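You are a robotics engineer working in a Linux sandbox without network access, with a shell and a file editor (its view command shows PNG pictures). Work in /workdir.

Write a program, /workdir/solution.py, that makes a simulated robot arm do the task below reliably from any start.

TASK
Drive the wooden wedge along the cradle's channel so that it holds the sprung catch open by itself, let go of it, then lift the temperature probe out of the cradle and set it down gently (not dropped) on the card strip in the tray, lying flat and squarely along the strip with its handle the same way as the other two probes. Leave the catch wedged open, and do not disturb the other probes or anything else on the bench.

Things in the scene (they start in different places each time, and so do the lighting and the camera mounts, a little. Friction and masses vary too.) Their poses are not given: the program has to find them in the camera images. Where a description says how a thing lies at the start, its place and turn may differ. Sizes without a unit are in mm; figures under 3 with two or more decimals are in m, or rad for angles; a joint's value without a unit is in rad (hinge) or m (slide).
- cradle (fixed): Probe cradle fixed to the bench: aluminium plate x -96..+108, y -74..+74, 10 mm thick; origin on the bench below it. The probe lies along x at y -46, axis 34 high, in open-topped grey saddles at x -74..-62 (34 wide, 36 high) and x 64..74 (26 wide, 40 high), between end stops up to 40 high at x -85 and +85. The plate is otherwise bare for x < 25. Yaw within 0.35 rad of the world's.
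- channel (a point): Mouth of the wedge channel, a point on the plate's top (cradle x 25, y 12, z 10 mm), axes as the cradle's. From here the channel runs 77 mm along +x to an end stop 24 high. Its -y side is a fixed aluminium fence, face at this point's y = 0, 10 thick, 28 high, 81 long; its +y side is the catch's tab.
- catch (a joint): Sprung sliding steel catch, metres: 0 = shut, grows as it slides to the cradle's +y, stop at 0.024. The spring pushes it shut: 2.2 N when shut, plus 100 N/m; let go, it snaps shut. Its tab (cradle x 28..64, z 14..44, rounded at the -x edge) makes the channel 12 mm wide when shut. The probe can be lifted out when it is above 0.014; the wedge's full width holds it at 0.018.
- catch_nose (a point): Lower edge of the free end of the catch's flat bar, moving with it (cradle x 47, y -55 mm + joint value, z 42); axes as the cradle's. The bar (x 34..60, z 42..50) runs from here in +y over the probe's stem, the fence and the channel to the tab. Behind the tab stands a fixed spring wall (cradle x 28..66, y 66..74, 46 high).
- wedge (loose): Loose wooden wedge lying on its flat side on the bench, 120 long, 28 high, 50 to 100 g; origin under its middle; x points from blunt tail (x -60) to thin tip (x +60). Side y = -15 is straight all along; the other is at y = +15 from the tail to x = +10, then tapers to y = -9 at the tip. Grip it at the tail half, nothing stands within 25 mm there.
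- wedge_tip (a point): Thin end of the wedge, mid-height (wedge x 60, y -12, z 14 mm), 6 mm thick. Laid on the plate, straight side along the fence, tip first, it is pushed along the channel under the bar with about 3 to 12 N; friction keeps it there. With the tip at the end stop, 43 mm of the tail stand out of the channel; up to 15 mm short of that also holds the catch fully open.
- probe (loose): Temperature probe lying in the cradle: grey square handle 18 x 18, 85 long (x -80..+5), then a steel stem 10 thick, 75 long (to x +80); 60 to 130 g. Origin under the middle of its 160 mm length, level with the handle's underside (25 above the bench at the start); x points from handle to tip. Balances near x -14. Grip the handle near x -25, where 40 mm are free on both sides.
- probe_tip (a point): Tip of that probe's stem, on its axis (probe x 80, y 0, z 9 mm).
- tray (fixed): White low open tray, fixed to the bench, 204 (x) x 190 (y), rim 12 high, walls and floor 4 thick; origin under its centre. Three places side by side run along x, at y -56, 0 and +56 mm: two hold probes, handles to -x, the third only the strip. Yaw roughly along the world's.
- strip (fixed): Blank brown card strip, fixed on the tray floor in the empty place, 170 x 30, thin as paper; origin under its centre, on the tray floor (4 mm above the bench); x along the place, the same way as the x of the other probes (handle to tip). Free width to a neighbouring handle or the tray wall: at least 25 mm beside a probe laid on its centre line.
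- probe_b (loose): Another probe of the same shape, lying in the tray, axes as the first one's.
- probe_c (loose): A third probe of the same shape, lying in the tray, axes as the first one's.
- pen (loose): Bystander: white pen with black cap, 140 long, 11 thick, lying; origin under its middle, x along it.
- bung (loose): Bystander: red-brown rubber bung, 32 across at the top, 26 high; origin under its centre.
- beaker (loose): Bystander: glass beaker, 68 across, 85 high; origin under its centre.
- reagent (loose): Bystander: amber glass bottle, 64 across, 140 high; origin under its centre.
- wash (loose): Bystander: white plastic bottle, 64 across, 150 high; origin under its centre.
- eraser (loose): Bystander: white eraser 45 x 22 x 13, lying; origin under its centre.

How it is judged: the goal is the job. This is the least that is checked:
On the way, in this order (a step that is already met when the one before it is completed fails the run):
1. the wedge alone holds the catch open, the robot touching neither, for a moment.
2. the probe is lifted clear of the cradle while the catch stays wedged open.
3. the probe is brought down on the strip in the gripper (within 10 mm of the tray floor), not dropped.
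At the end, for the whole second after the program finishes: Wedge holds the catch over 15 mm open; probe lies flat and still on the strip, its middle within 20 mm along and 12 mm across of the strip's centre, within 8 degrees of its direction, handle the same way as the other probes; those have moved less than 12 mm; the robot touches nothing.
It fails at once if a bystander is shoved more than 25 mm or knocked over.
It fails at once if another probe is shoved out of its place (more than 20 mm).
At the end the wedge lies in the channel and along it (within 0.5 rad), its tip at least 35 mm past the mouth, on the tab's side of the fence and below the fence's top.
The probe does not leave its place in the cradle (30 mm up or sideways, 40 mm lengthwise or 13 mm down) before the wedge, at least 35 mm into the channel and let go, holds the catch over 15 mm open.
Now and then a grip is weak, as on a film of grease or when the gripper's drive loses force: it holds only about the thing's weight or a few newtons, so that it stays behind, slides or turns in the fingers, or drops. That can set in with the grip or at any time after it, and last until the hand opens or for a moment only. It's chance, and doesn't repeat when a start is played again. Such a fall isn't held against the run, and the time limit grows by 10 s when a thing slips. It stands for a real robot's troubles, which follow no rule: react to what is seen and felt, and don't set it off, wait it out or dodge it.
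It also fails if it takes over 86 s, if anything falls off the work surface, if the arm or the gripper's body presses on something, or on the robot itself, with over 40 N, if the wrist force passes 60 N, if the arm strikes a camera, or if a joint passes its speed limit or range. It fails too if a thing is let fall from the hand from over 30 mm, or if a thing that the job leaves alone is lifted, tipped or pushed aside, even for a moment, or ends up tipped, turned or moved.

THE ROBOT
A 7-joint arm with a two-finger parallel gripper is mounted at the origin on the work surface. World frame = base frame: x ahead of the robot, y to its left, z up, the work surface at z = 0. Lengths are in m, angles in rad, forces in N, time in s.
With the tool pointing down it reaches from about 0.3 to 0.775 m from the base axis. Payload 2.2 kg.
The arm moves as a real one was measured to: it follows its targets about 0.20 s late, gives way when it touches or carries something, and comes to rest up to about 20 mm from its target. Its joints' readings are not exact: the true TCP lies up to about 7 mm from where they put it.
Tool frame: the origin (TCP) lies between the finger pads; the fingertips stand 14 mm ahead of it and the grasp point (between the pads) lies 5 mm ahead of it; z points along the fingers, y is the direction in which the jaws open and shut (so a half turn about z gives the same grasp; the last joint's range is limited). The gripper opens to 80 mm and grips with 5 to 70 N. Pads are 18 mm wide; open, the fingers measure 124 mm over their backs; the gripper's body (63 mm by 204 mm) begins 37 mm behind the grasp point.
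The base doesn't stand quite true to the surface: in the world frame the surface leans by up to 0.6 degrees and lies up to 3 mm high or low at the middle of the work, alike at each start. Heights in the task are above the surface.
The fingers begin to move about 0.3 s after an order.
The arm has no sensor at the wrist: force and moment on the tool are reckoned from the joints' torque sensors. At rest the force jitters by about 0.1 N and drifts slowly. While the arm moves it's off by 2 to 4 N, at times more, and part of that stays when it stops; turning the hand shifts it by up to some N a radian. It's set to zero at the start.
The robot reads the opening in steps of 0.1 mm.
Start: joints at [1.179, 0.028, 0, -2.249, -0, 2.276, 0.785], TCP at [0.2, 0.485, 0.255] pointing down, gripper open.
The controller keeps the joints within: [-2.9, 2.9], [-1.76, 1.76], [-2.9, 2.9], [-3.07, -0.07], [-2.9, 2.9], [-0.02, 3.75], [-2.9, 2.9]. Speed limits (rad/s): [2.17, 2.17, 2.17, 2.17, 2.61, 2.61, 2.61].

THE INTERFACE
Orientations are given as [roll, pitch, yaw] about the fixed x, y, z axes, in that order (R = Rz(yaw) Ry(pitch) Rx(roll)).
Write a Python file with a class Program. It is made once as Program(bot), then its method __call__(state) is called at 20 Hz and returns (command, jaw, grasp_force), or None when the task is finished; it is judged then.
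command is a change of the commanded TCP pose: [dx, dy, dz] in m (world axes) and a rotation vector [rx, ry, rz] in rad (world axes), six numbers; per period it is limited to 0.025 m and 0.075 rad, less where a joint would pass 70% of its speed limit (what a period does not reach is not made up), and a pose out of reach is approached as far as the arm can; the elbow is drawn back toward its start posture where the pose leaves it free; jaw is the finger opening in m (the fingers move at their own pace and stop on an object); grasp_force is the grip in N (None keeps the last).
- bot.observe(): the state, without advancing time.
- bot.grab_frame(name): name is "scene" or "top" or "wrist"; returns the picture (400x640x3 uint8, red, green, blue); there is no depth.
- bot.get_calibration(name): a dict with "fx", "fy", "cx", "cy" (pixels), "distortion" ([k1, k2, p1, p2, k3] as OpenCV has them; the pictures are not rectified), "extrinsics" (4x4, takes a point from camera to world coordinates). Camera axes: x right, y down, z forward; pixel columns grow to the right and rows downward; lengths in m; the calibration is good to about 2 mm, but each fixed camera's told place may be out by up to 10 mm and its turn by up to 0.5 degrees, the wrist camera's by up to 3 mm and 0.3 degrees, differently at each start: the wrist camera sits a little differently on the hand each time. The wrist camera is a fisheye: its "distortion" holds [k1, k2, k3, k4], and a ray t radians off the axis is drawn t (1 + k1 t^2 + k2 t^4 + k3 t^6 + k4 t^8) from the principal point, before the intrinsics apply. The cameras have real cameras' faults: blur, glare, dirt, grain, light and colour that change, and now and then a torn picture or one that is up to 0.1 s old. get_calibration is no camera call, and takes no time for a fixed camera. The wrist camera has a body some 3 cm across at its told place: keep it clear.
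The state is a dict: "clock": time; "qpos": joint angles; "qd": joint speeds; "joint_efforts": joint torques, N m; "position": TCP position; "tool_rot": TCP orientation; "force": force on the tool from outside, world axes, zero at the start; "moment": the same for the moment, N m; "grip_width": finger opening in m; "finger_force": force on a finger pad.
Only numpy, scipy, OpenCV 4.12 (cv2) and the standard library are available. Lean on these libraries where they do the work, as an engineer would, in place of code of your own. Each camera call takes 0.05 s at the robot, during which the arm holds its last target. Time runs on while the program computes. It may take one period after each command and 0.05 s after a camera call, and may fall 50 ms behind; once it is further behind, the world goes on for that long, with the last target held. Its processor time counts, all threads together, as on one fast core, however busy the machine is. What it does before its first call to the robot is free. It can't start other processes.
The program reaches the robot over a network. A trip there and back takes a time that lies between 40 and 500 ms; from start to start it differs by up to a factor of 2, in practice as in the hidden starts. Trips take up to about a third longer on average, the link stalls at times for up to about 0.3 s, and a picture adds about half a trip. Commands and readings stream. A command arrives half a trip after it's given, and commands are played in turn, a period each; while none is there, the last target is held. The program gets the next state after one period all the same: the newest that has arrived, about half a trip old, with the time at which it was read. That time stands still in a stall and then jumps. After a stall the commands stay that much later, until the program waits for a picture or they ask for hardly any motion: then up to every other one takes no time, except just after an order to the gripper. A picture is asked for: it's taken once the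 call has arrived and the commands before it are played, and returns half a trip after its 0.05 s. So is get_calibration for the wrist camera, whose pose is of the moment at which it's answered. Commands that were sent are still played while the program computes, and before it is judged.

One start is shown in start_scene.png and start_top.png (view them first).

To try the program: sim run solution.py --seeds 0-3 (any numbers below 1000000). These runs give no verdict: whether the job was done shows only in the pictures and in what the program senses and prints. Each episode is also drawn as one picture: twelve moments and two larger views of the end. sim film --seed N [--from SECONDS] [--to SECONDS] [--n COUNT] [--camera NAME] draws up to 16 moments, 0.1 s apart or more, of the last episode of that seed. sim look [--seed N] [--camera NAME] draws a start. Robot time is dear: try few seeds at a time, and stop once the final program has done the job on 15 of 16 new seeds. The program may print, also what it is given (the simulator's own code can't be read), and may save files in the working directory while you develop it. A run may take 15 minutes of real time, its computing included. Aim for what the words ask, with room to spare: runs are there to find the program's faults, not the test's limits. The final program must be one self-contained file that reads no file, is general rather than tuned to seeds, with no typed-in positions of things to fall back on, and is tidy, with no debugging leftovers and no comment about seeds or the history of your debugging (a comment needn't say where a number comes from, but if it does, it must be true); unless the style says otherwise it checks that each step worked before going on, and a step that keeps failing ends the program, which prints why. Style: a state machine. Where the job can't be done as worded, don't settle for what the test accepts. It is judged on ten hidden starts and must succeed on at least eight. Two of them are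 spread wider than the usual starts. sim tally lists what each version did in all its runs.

View /workdir/start_scene.png

View /workdir/start_top.png

```bash
cd /workdir; ls -la; sim --help; sim run --help; sim look --help; sim film --help; nproc; python3 -V
```

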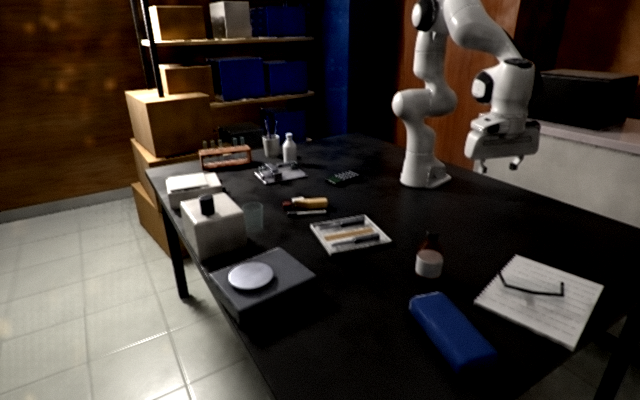

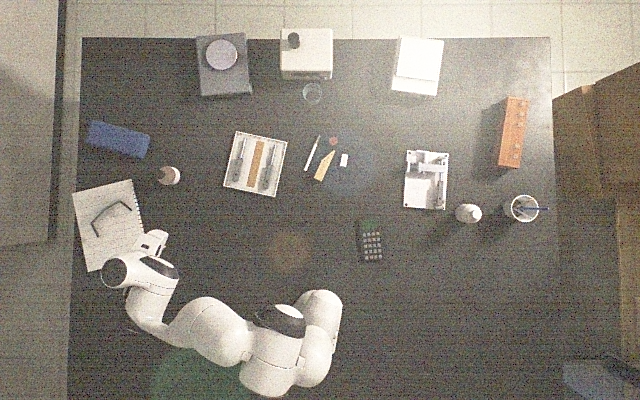

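```text
total 912
drwxr-xr-x  3 agent agent   4096 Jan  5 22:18 .
drwxr-xr-x 23 root  root    4096 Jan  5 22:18 ..
drwxr-xr-x  2 agent agent   4096 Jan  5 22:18 pics
-rw-r--r--  1 agent agent 333818 Jan  1  1970 start_scene.png
-rw-r--r--  1 agent agent 583831 Jan  1  1970 start_top.png
usage: sim [-h] {run,look,film,tally} ...

positional arguments:
  {run,look,film,tally}

options:
  -h, --help            show this help message and exit
usage: sim run [-h] [--seeds SEEDS] [--film] program

positional arguments:
  program

options:
  -h, --help     show this help message and exit
  --seeds SEEDS
  --film
usage: sim look [-h] [--seed SEED] [--camera CAMERA]

options:
  -h, --help       show this help message and exit
  --seed SEED
  --camera CAMERA
usage: sim film [-h] [--seed SEED] [--from START] [--to STOP] [--n N]
                [--camera CAMERA]

options:
  -h, --help       show this help message and exit
  --seed SEED
  --from START
  --to STOP
  --n N
  --camera CAMERA
4
Python 3.13.15
```

```bash
cd /workdir; for s in 1 2 3 4 5 6; do sim look --seed $s --camera top; done; sim look --seed 1 --camera wrist; ls pics; sim tally; python3 -c "import cv2,scipy;print(cv2.__version__,scipy.__version__)"; pip list 2>/dev/null
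```

```text
picture: /workdir/pics/look_1.png
picture: /workdir/pics/look_2.png
picture: /workdir/pics/look_3.png
picture: /workdir/pics/look_4.png
picture: /workdir/pics/look_5.png
picture: /workdir/pics/look_6.png
picture: /workdir/pics/look_7.png
look_1.png
look_2.png
look_3.png
look_4.png
look_5.png
look_6.png
look_7.png
no runs yet
4.12.0 1.16.1
```

```bash
cd /workdir; python3 -c "
import cv2,numpy as np
im=[cv2.imread(f'pics/look_{i}.png') for i in range(1,8)]
print([i.shape for i in im])
cv2.imwrite('m.png',np.vstack([np.hstack(im[i:i+2]) for i in (0,2,4)]))"
```

View /workdir/m.png

View /workdir/pics/look_7.png

```text
[(400, 640, 3), (400, 640, 3), (400, 640, 3), (400, 640, 3), (400, 640, 3), (400, 640, 3), (400, 640, 3)]
```

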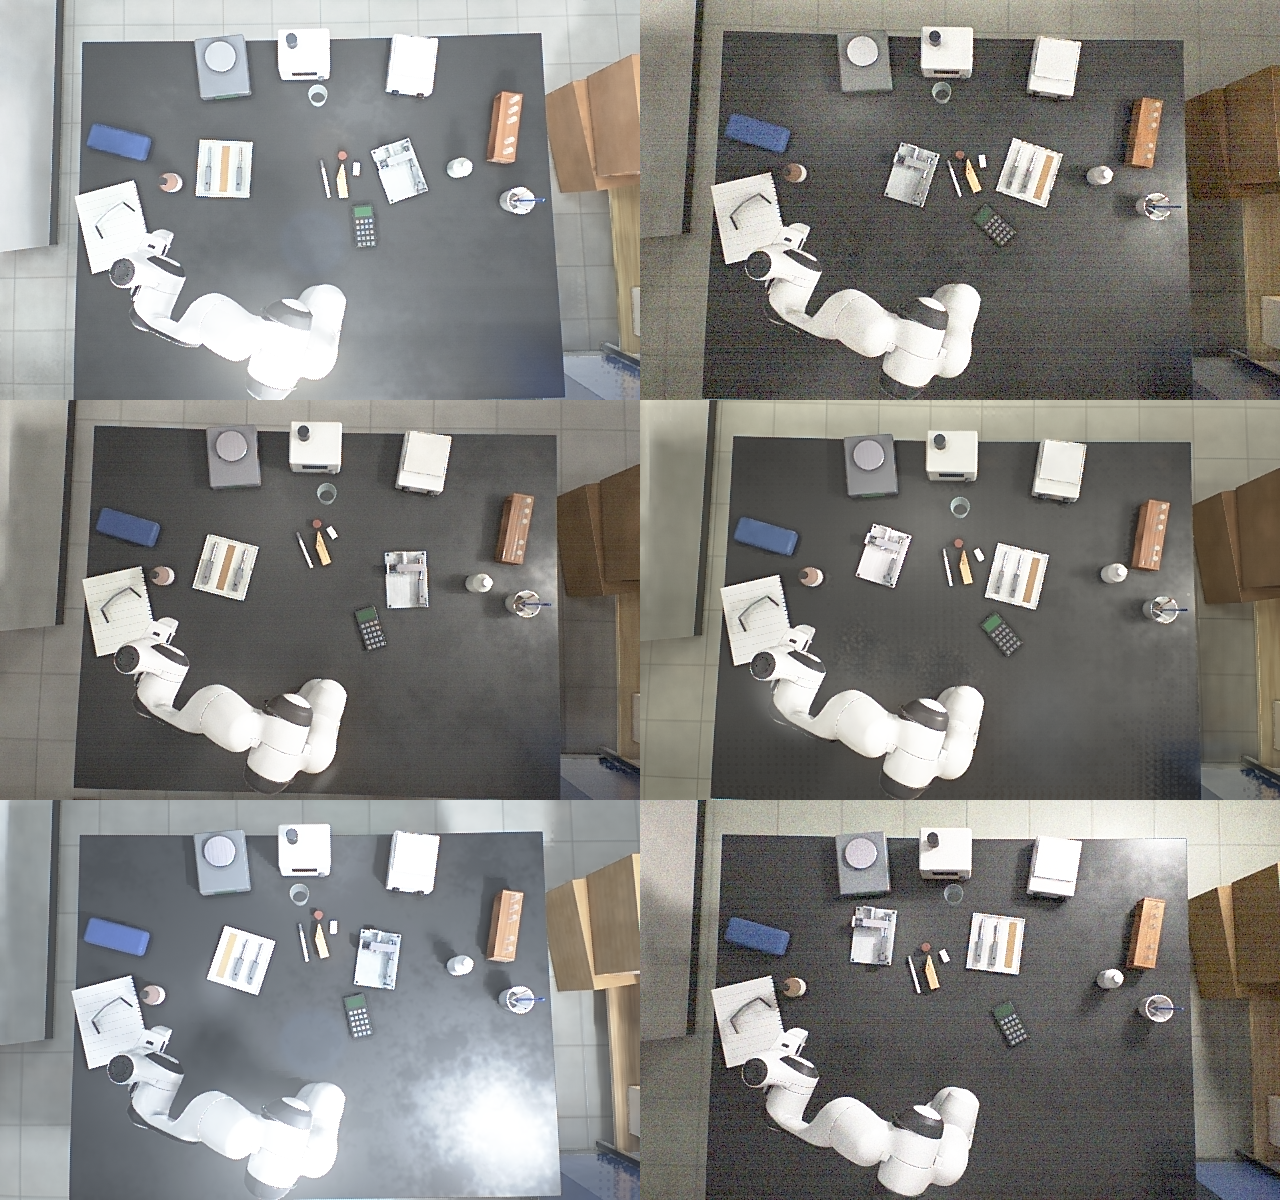

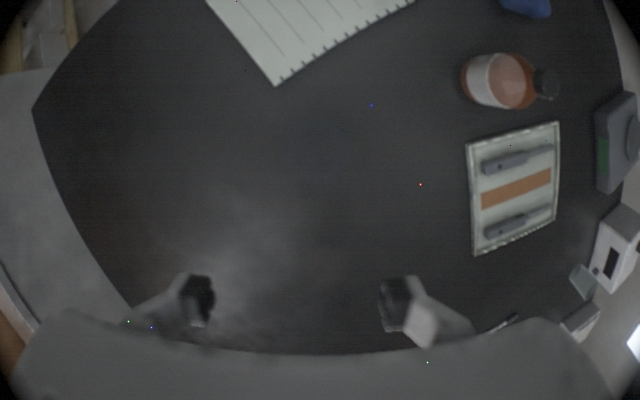

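```bash
cd /workdir; mkdir -p d; cat > survey.py <<'E'
import numpy as np, pickle, time, os
from scipy.spatial.transform import Rotation as R
class Program:
    def __init__(s,bot):
        s.bot=bot; s.st=bot.observe(); s.p=np.array(s.st['position']); s.R=R.from_euler('xyz',s.st['tool_rot']) if np.size(s.st['tool_rot'])==3 else R.from_matrix(s.st['tool_rot'])
        print(s.st); s.log=[]; s.pics=[]; s.g=s.run(); s.jaw=.08
    def __call__(s,st):
        s.st=st; s.log.append((dict(st),s.p.copy(),s.R.as_matrix()))
        return next(s.g,None)
    def pic(s,n):
        t=s.bot.observe()['clock']; im=s.bot.grab_frame(n); t1=s.bot.observe()['clock']; c=s.bot.get_calibration(n); o=s.bot.observe()
        print(n,t,t1,o['clock']); s.pics.append((n,im,c,o))
    def move(s,p,yaw,T,w=1.5):
        p0=s.p.copy();R0=s.R;rv=(R.from_euler('xyz',[np.pi,0,yaw])*R0.inv()).as_rotvec();n=int(T*20)
        for i in range(1,n+1+int(w*20)):
            u=min(1,i/n);u=u**3*(10-15*u+6*u*u);q=p0+(np.array(p)-p0)*u;Q=R.from_rotvec(rv*u)*R0
            c=np.r_[q-s.p,(Q*s.R.inv()).as_rotvec()];s.p=q;s.R=Q
            yield c,s.jaw,20
        print('err',np.round((s.st['position']-s.p)*1e3,1),np.round(s.st['tool_rot'],3),np.round(s.st['force'],1))
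    def run(s):
        for n in ['top','top','top','scene','wrist']: s.pic(n)
        yield from s.move([.42,.22,.25],0,2.5); s.pic('wrist')
        yield from s.move([.46,.2,.14],0,1.2); s.pic('wrist')
        yield from s.move([.46,-.02,.14],0,1.5); s.pic('wrist')
        s.jaw=.04
        yield from s.move([.46,-.22,.17],0,1.5); s.pic('wrist');s.pic('wrist')
        pickle.dump((s.log,s.pics),open('d/s_%d.pkl'%(int(s.pics[0][2]['extrinsics'][0][3]*1e7)%10000),'wb'))
E
time sim run survey.py --seeds 1-2; ls d pics
```

```text
seed 1: ran (19.33 s)
  peaks (forces smoothed over 0.04 s; joint_speed as a share of its limit): {'wrist_N': 1.0, 'joint_speed': 0.22}
  printed:
    {'clock': 0.0, 'qpos': array([ 1.17890348e+00,  2.94122949e-02,  1.04039269e-04, -2.25433234e+00,
            5.65424822e-06,  2.27604477e+00,  7.85391147e-01]), 'qd': array([-0.00142987,  0.00022032,  0.00164953,  0.00190896,  0.00121768,
            0.00106958,  0.00055835]), 'joint_efforts': array([ -0.15475081, -29.87338751,  -0.06763785,  21.91239025,
             0.50378954,   2.57951338,   0.03393276]), 'position': array([0.19955151, 0.48300511, 0.25141005]), 'tool_rot': array([-3.14158527,  0.00769987,  1.17900969]), 'force': array([0., 0., 0.]), 'moment': array([ 0.0030682 , -0.00701991,  0.00207691]), 'finger_force': 0.0, 'grip_width': 0.080512}
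    top 0.0 0.2667 0.2667
    top 0.2667 0.6833 0.6833
    top 0.6833 1.0417 1.0417
    scene 1.0417 1.4083 1.4083
    wrist 1.4083 1.7833 2.0083
    err [-5.1 -1.7 -1.6] [3.134 0.011 0.012] [-4.9  1.1  2.1]
    wrist 5.9917 6.4083 6.625
    err [-6.4 -1.6 -0. ] [ 3.125  0.005 -0.007] [-4.3  1.3  0.9]
    wrist 9.3333 9.7417 9.9833
    err [ 1.2  2.  -4.3] [ 3.131  0.019 -0.006] [-3.3  0.3  1.5]
    wrist 12.9917 13.3833 13.6083
    err [-4.3  5.4 -1. ] [ 3.133 -0.009 -0.006] [-5.6  0.8  0.2]
    wrist 16.6083 17.0167 17.2333
    wrist 17.2333 17.6833 17.9083
seed 2: ran (17.67 s)
  peaks (forces smoothed over 0.04 s; joint_speed as a share of its limit): {'wrist_N': 0.97, 'joint_speed': 0.21}
  printed:
    {'clock': 0.0, 'qpos': array([ 1.17893184e+00,  2.94130160e-02,  1.17588365e-04, -2.25431334e+00,
           -1.72655568e-05,  2.27606167e+00,  7.85405187e-01]), 'qd': array([ 1.04381613e-03,  8.88486748e-04,  8.45006467e-04, -7.60651376e-04,
            1.01094679e-03,  2.15098309e-04,  4.06932788e-05]), 'joint_efforts': array([-1.59745392e-01, -2.99034630e+01, -1.16609195e-01,  2.18730286e+01,
            4.83578609e-01,  2.56915273e+00, -9.95799764e-04]), 'position': array([0.19953752, 0.48302272, 0.25141932]), 'tool_rot': array([3.14158299, 0.00766468, 1.17905241]), 'force': array([0., 0., 0.]), 'moment': array([ 0.00077272,  0.00403131, -0.0021956 ]), 'finger_force': 0.0, 'grip_width': 0.080512}
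    top 0.0 0.25 0.25
    top 0.25 0.5083 0.5083
    top 0.5083 0.7417 0.7417
    scene 0.7417 1.0167 1.0167
    wrist 1.0167 1.2667 1.4
    err [-5.1 -1.7 -1.6] [3.134 0.011 0.012] [ 0.3 -0.8  2. ]
    wrist 5.4 5.6833 5.8167
    err [-6.4 -1.5 -0. ] [ 3.125  0.006 -0.007] [-1.3 -2.  -0.5]
    wrist 8.4917 8.7833 8.9417
    err [ 1.3  2.  -4.4] [ 3.131  0.019 -0.006] [ 0.1 -2.8  0.7]
    wrist 11.9333 12.2667 12.4
    err [-4.2  5.4 -1. ] [ 3.133 -0.009 -0.006] [-0.7 -0.1  0.2]
    wrist 15.4167 15.725 15.875
    wrist 15.875 16.1583 16.3
seed 1 drawn, picture: /workdir/pics/film_2_1.png
seed 2 drawn, picture: /workdir/pics/film_2_2.png
2 run
d:
s_383.pkl
s_580.pkl

pics:
film_2_1.png
film_2_2.png
look_1.png
look_2.png
look_3.png
look_4.png
look_5.png
look_6.png
look_7.png

real	0m13.223s
user	0m0.021s
sys	0m0.004s
```

```bash
cd /workdir; cat > a.py <<'E'
import pickle,glob,cv2,numpy as np
from scipy.spatial.transform import Rotation as R
np.set_printoptions(precision=4,suppress=True,linewidth=150)
rows=[]
for f in sorted(glob.glob('d/s_*.pkl')):
    log,pics=pickle.load(open(f,'rb'))
    for n,im,c,o in pics[2:]:
        if n!='wrist' or o['clock']<3: print(n,c)
        if n=='wrist':
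            T=np.eye(4);T[:3,:3]=R.from_euler('xyz',o['tool_rot']).as_matrix();T[:3,3]=o['position']
            X=np.linalg.inv(T)@c['extrinsics'];print(X[:3,3],R.from_matrix(X[:3,:3]).as_euler('xyz'))
    rows.append(np.vstack([p[1][...,::-1] for p in pics[5:9]]))
cv2.imwrite('m.png',np.hstack(rows))
for st,p,Rm in log[75:200:3]: print(st['clock'],p,(st['position']-p)*1e3,st['force'])
E
python3 a.py
```

View /workdir/m.png

```text
top {'fx': 492.4, 'fy': 492.4, 'cx': 318.6, 'cy': 160.5, 'distortion': array([ 0.16, -0.22,  0.  ,  0.  ,  0.  ]), 'extrinsics': array([[ 0.014 , -0.9959,  0.0896,  0.363 ],
       [-0.9998, -0.0154, -0.0148,  0.0088],
       [ 0.0162, -0.0894, -0.9959,  1.8211],
       [ 0.    ,  0.    ,  0.    ,  1.    ]])}
scene {'fx': 380.72, 'fy': 380.34, 'cx': 312.84, 'cy': 198.35, 'distortion': array([0., 0., 0., 0., 0.]), 'extrinsics': array([[-0.8614,  0.2217, -0.457 ,  1.1642],
       [ 0.5075,  0.3419, -0.7909,  1.1097],
       [-0.0191, -0.9132, -0.407 ,  0.6129],
       [ 0.    ,  0.    ,  0.    ,  1.    ]])}
wrist {'fx': 265.145, 'fy': 265.475, 'cx': 315.96, 'cy': 198.75, 'distortion': array([-0.0184, -0.0012, -0.0013,  0.    ]), 'extrinsics': array([[ 0.9242, -0.3548, -0.1416,  0.2372],
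       [-0.382 , -0.8573, -0.345 ,  0.5542],
       [ 0.001 ,  0.3729, -0.9279,  0.3293],
       [ 0.    ,  0.    ,  0.    ,  1.    ]])}
[ 0.0796  0.0076 -0.0785] [-0.3745  0.001   1.571 ]
[ 0.0796  0.0076 -0.0785] [-0.3745  0.001   1.571 ]
[ 0.0796  0.0076 -0.0785] [-0.3744  0.001   1.5709]
[ 0.0796  0.0076 -0.0785] [-0.3745  0.001   1.571 ]
[ 0.0796  0.0076 -0.0785] [-0.3745  0.001   1.5709]
[ 0.0796  0.0076 -0.0784] [-0.3745  0.001   1.5709]
top {'fx': 492.4, 'fy': 492.4, 'cx': 318.6, 'cy': 160.5, 'distortion': array([ 0.16, -0.22,  0.  ,  0.  ,  0.  ]), 'extrinsics': array([[-0.02  , -0.9958,  0.0894,  0.3481],
       [-0.9998,  0.0205,  0.0051, -0.0062],
       [-0.0069, -0.0893, -0.996 ,  1.8114],
       [ 0.    ,  0.    ,  0.    ,  1.    ]])}
scene {'fx': 380.72, 'fy': 380.34, 'cx': 312.84, 'cy': 198.35, 'distortion': array([0., 0., 0., 0., 0.]), 'extrinsics': array([[-0.86  ,  0.1969, -0.4708,  1.1505],
       [ 0.5102,  0.3514, -0.785 ,  1.0801],
       [ 0.0109, -0.9153, -0.4026,  0.5889],
       [ 0.    ,  0.    ,  0.    ,  1.    ]])}
wrist {'fx': 265.145, 'fy': 265.475, 'cx': 315.96, 'cy': 198.75, 'distortion': array([-0.0184, -0.0012, -0.0013,  0.    ]), 'extrinsics': array([[ 0.9242, -0.3548, -0.1416,  0.2372],
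       [-0.382 , -0.8573, -0.345 ,  0.5542],
       [ 0.001 ,  0.3729, -0.9279,  0.3293],
       [ 0.    ,  0.    ,  0.    ,  1.    ]])}
[ 0.0796  0.0076 -0.0784] [-0.3745  0.001   1.571 ]
[ 0.0796  0.0076 -0.0785] [-0.3745  0.001   1.571 ]
[ 0.0796  0.0077 -0.0784] [-0.3745  0.0011  1.5711]
[ 0.0796  0.0076 -0.0785] [-0.3745  0.001   1.5709]
[ 0.0796  0.0076 -0.0784] [-0.3745  0.001   1.571 ]
[ 0.0796  0.0076 -0.0785] [-0.3745  0.001   1.5709]
5.75 [0.42 0.22 0.25] [-5.2323 -1.5403 -1.7632] [-3.5267  1.1497  2.3796]
5.8833 [0.42 0.22 0.25] [-5.1913 -1.6118 -1.7097] [-3.9397  0.9732  2.0128]
6.6917 [0.42   0.22   0.2499] [-5.0001 -1.9107 -1.414 ] [-4.7897  1.7619  1.2909]
6.8417 [0.4214 0.2193 0.2461] [-6.382  -1.2098  2.4335] [-4.784   1.7913  1.1928]
6.9833 [0.4261 0.217  0.2333] [-11.0742   1.138   15.2413] [-4.5293  1.8394  1.1681]
7.1333 [0.4339 0.2131 0.2119] [-18.6146   4.8766  36.6041] [-5.1633  1.2017  1.7532]
7.2917 [0.4431 0.2084 0.1864] [-25.6914   8.787   59.3332] [-4.4238  0.681   1.4491]
7.3917 [0.4516 0.2042 0.1631] [-30.8679  11.8865  76.6667] [-3.6095  0.5619  0.4697]
7.5917 [0.4574 0.2013 0.1471] [-27.0407   9.9012  67.1104] [-1.4758  1.5001 -0.2568]
7.7417 [0.4598 0.2001 0.1406] [-21.8117   5.7897  47.3538] [-2.4155 -0.1093  1.6843]
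7.875 [0.46 0.2  0.14] [-16.9269   0.6057  25.3986] [-1.9187  0.8672 -0.7822]
8.0167 [0.46 0.2  0.14] [-12.2231  -3.033    8.4934] [-1.9837  0.719  -0.797 ]
8.1583 [0.46 0.2  0.14] [-8.8084 -3.8096  0.4874] [-1.522   2.1528  0.1533]
8.3417 [0.46 0.2  0.14] [-6.8872 -2.6373 -0.4706] [-2.874  -0.0091  0.4213]
8.4833 [0.46 0.2  0.14] [-6.3163 -1.8935  0.0808] [-3.8851  1.0446  0.6   ]
8.6333 [0.46 0.2  0.14] [-6.2379 -1.76    0.1357] [-4.4101  1.1793  0.7131]
8.7833 [0.46 0.2  0.14] [-6.2817 -1.7528  0.087 ] [-4.2726  1.4425  0.4754]
8.925 [0.46 0.2  0.14] [-6.289  -1.7125  0.073 ] [-4.6158  1.1092  0.9701]
9.0833 [0.46 0.2  0.14] [-6.3413 -1.6519  0.0232] [-4.0439  0.8041  0.4642]
9.2333 [0.46 0.2  0.14] [-6.372  -1.5721  0.0035] [-4.0638  0.7307  0.9724]
10.0333 [0.46   0.1999 0.14  ] [-6.3949 -1.3521 -0.036 ] [-4.3826  0.9712  1.1879]
10.1917 [0.46   0.1958 0.14  ] [-6.4137  2.818  -0.0341] [-4.0597  0.9275  1.3714]
10.3083 [0.46   0.1809 0.14  ] [-6.4095 17.6721 -0.0462] [-4.0886  0.9006  1.2635]
10.475 [0.46   0.1538 0.14  ] [-6.1108 44.1275 -0.03  ] [-2.7817  2.2349  1.5822]
10.6417 [0.46   0.1172 0.14  ] [-3.801  75.2238 -0.0899] [-3.842   1.6942  0.2362]
10.775 [0.46   0.0763 0.14  ] [ -0.69   102.8279  -1.7169] [-3.89    2.2554  2.4859]
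10.9333 [0.46   0.0376 0.14  ] [  2.8254 113.3709  -5.3105] [-2.5517  1.3357 -0.349 ]
11.0667 [0.46   0.0068 0.14  ] [  4.4602 114.2863  -6.683 ] [-2.4268  1.1309 -0.7449]
11.225 [ 0.46   -0.0122  0.14  ] [ 5.2144 89.9017 -6.3693] [-3.8444 -0.7304 -0.4106]
11.3917 [ 0.46   -0.0194  0.14  ] [ 4.3507 52.3387 -5.1119] [-2.3693 -0.2308  0.6406]
11.5 [ 0.46 -0.02  0.14] [ 3.1818 29.9877 -4.4428] [-2.8275  0.5705  0.6739]
11.6833 [ 0.46 -0.02  0.14] [ 1.6872  6.9119 -3.905 ] [-3.9245 -0.6016 -0.8724]
11.8333 [ 0.46 -0.02  0.14] [ 1.2758  0.8745 -3.9068] [-3.7608 -0.9537  0.388 ]
11.9667 [ 0.46 -0.02  0.14] [ 1.1987  0.5339 -3.9581] [-2.6028 -0.7456 -0.1555]
12.125 [ 0.46 -0.02  0.14] [ 1.2373  1.5641 -4.0155] [-2.6028 -0.5618  0.2391]
12.2917 [ 0.46 -0.02  0.14] [ 1.221   1.8526 -4.11  ] [-2.8364 -0.0722  0.6547]
12.4417 [ 0.46 -0.02  0.14] [ 1.2228  1.7688 -4.1566] [-3.2233 -0.5188  1.1312]
12.5417 [ 0.46 -0.02  0.14] [ 1.2355  1.7973 -4.1814] [-3.2381 -0.0536  1.3572]
12.7417 [ 0.46 -0.02  0.14] [ 1.2275  1.8972 -4.2566] [-3.7252  0.6517  2.1317]
12.8833 [ 0.46 -0.02  0.14] [ 1.2215  1.9707 -4.3212] [-3.6971  0.7827  1.5944]
13.6417 [ 0.46   -0.0201  0.14  ] [ 1.238   2.2215 -4.374 ] [-3.0345  0.7834  1.9627]
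13.8 [ 0.46   -0.0238  0.1406] [ 1.2384  6.0402 -4.9505] [-2.7671  1.0961  1.5775]
```

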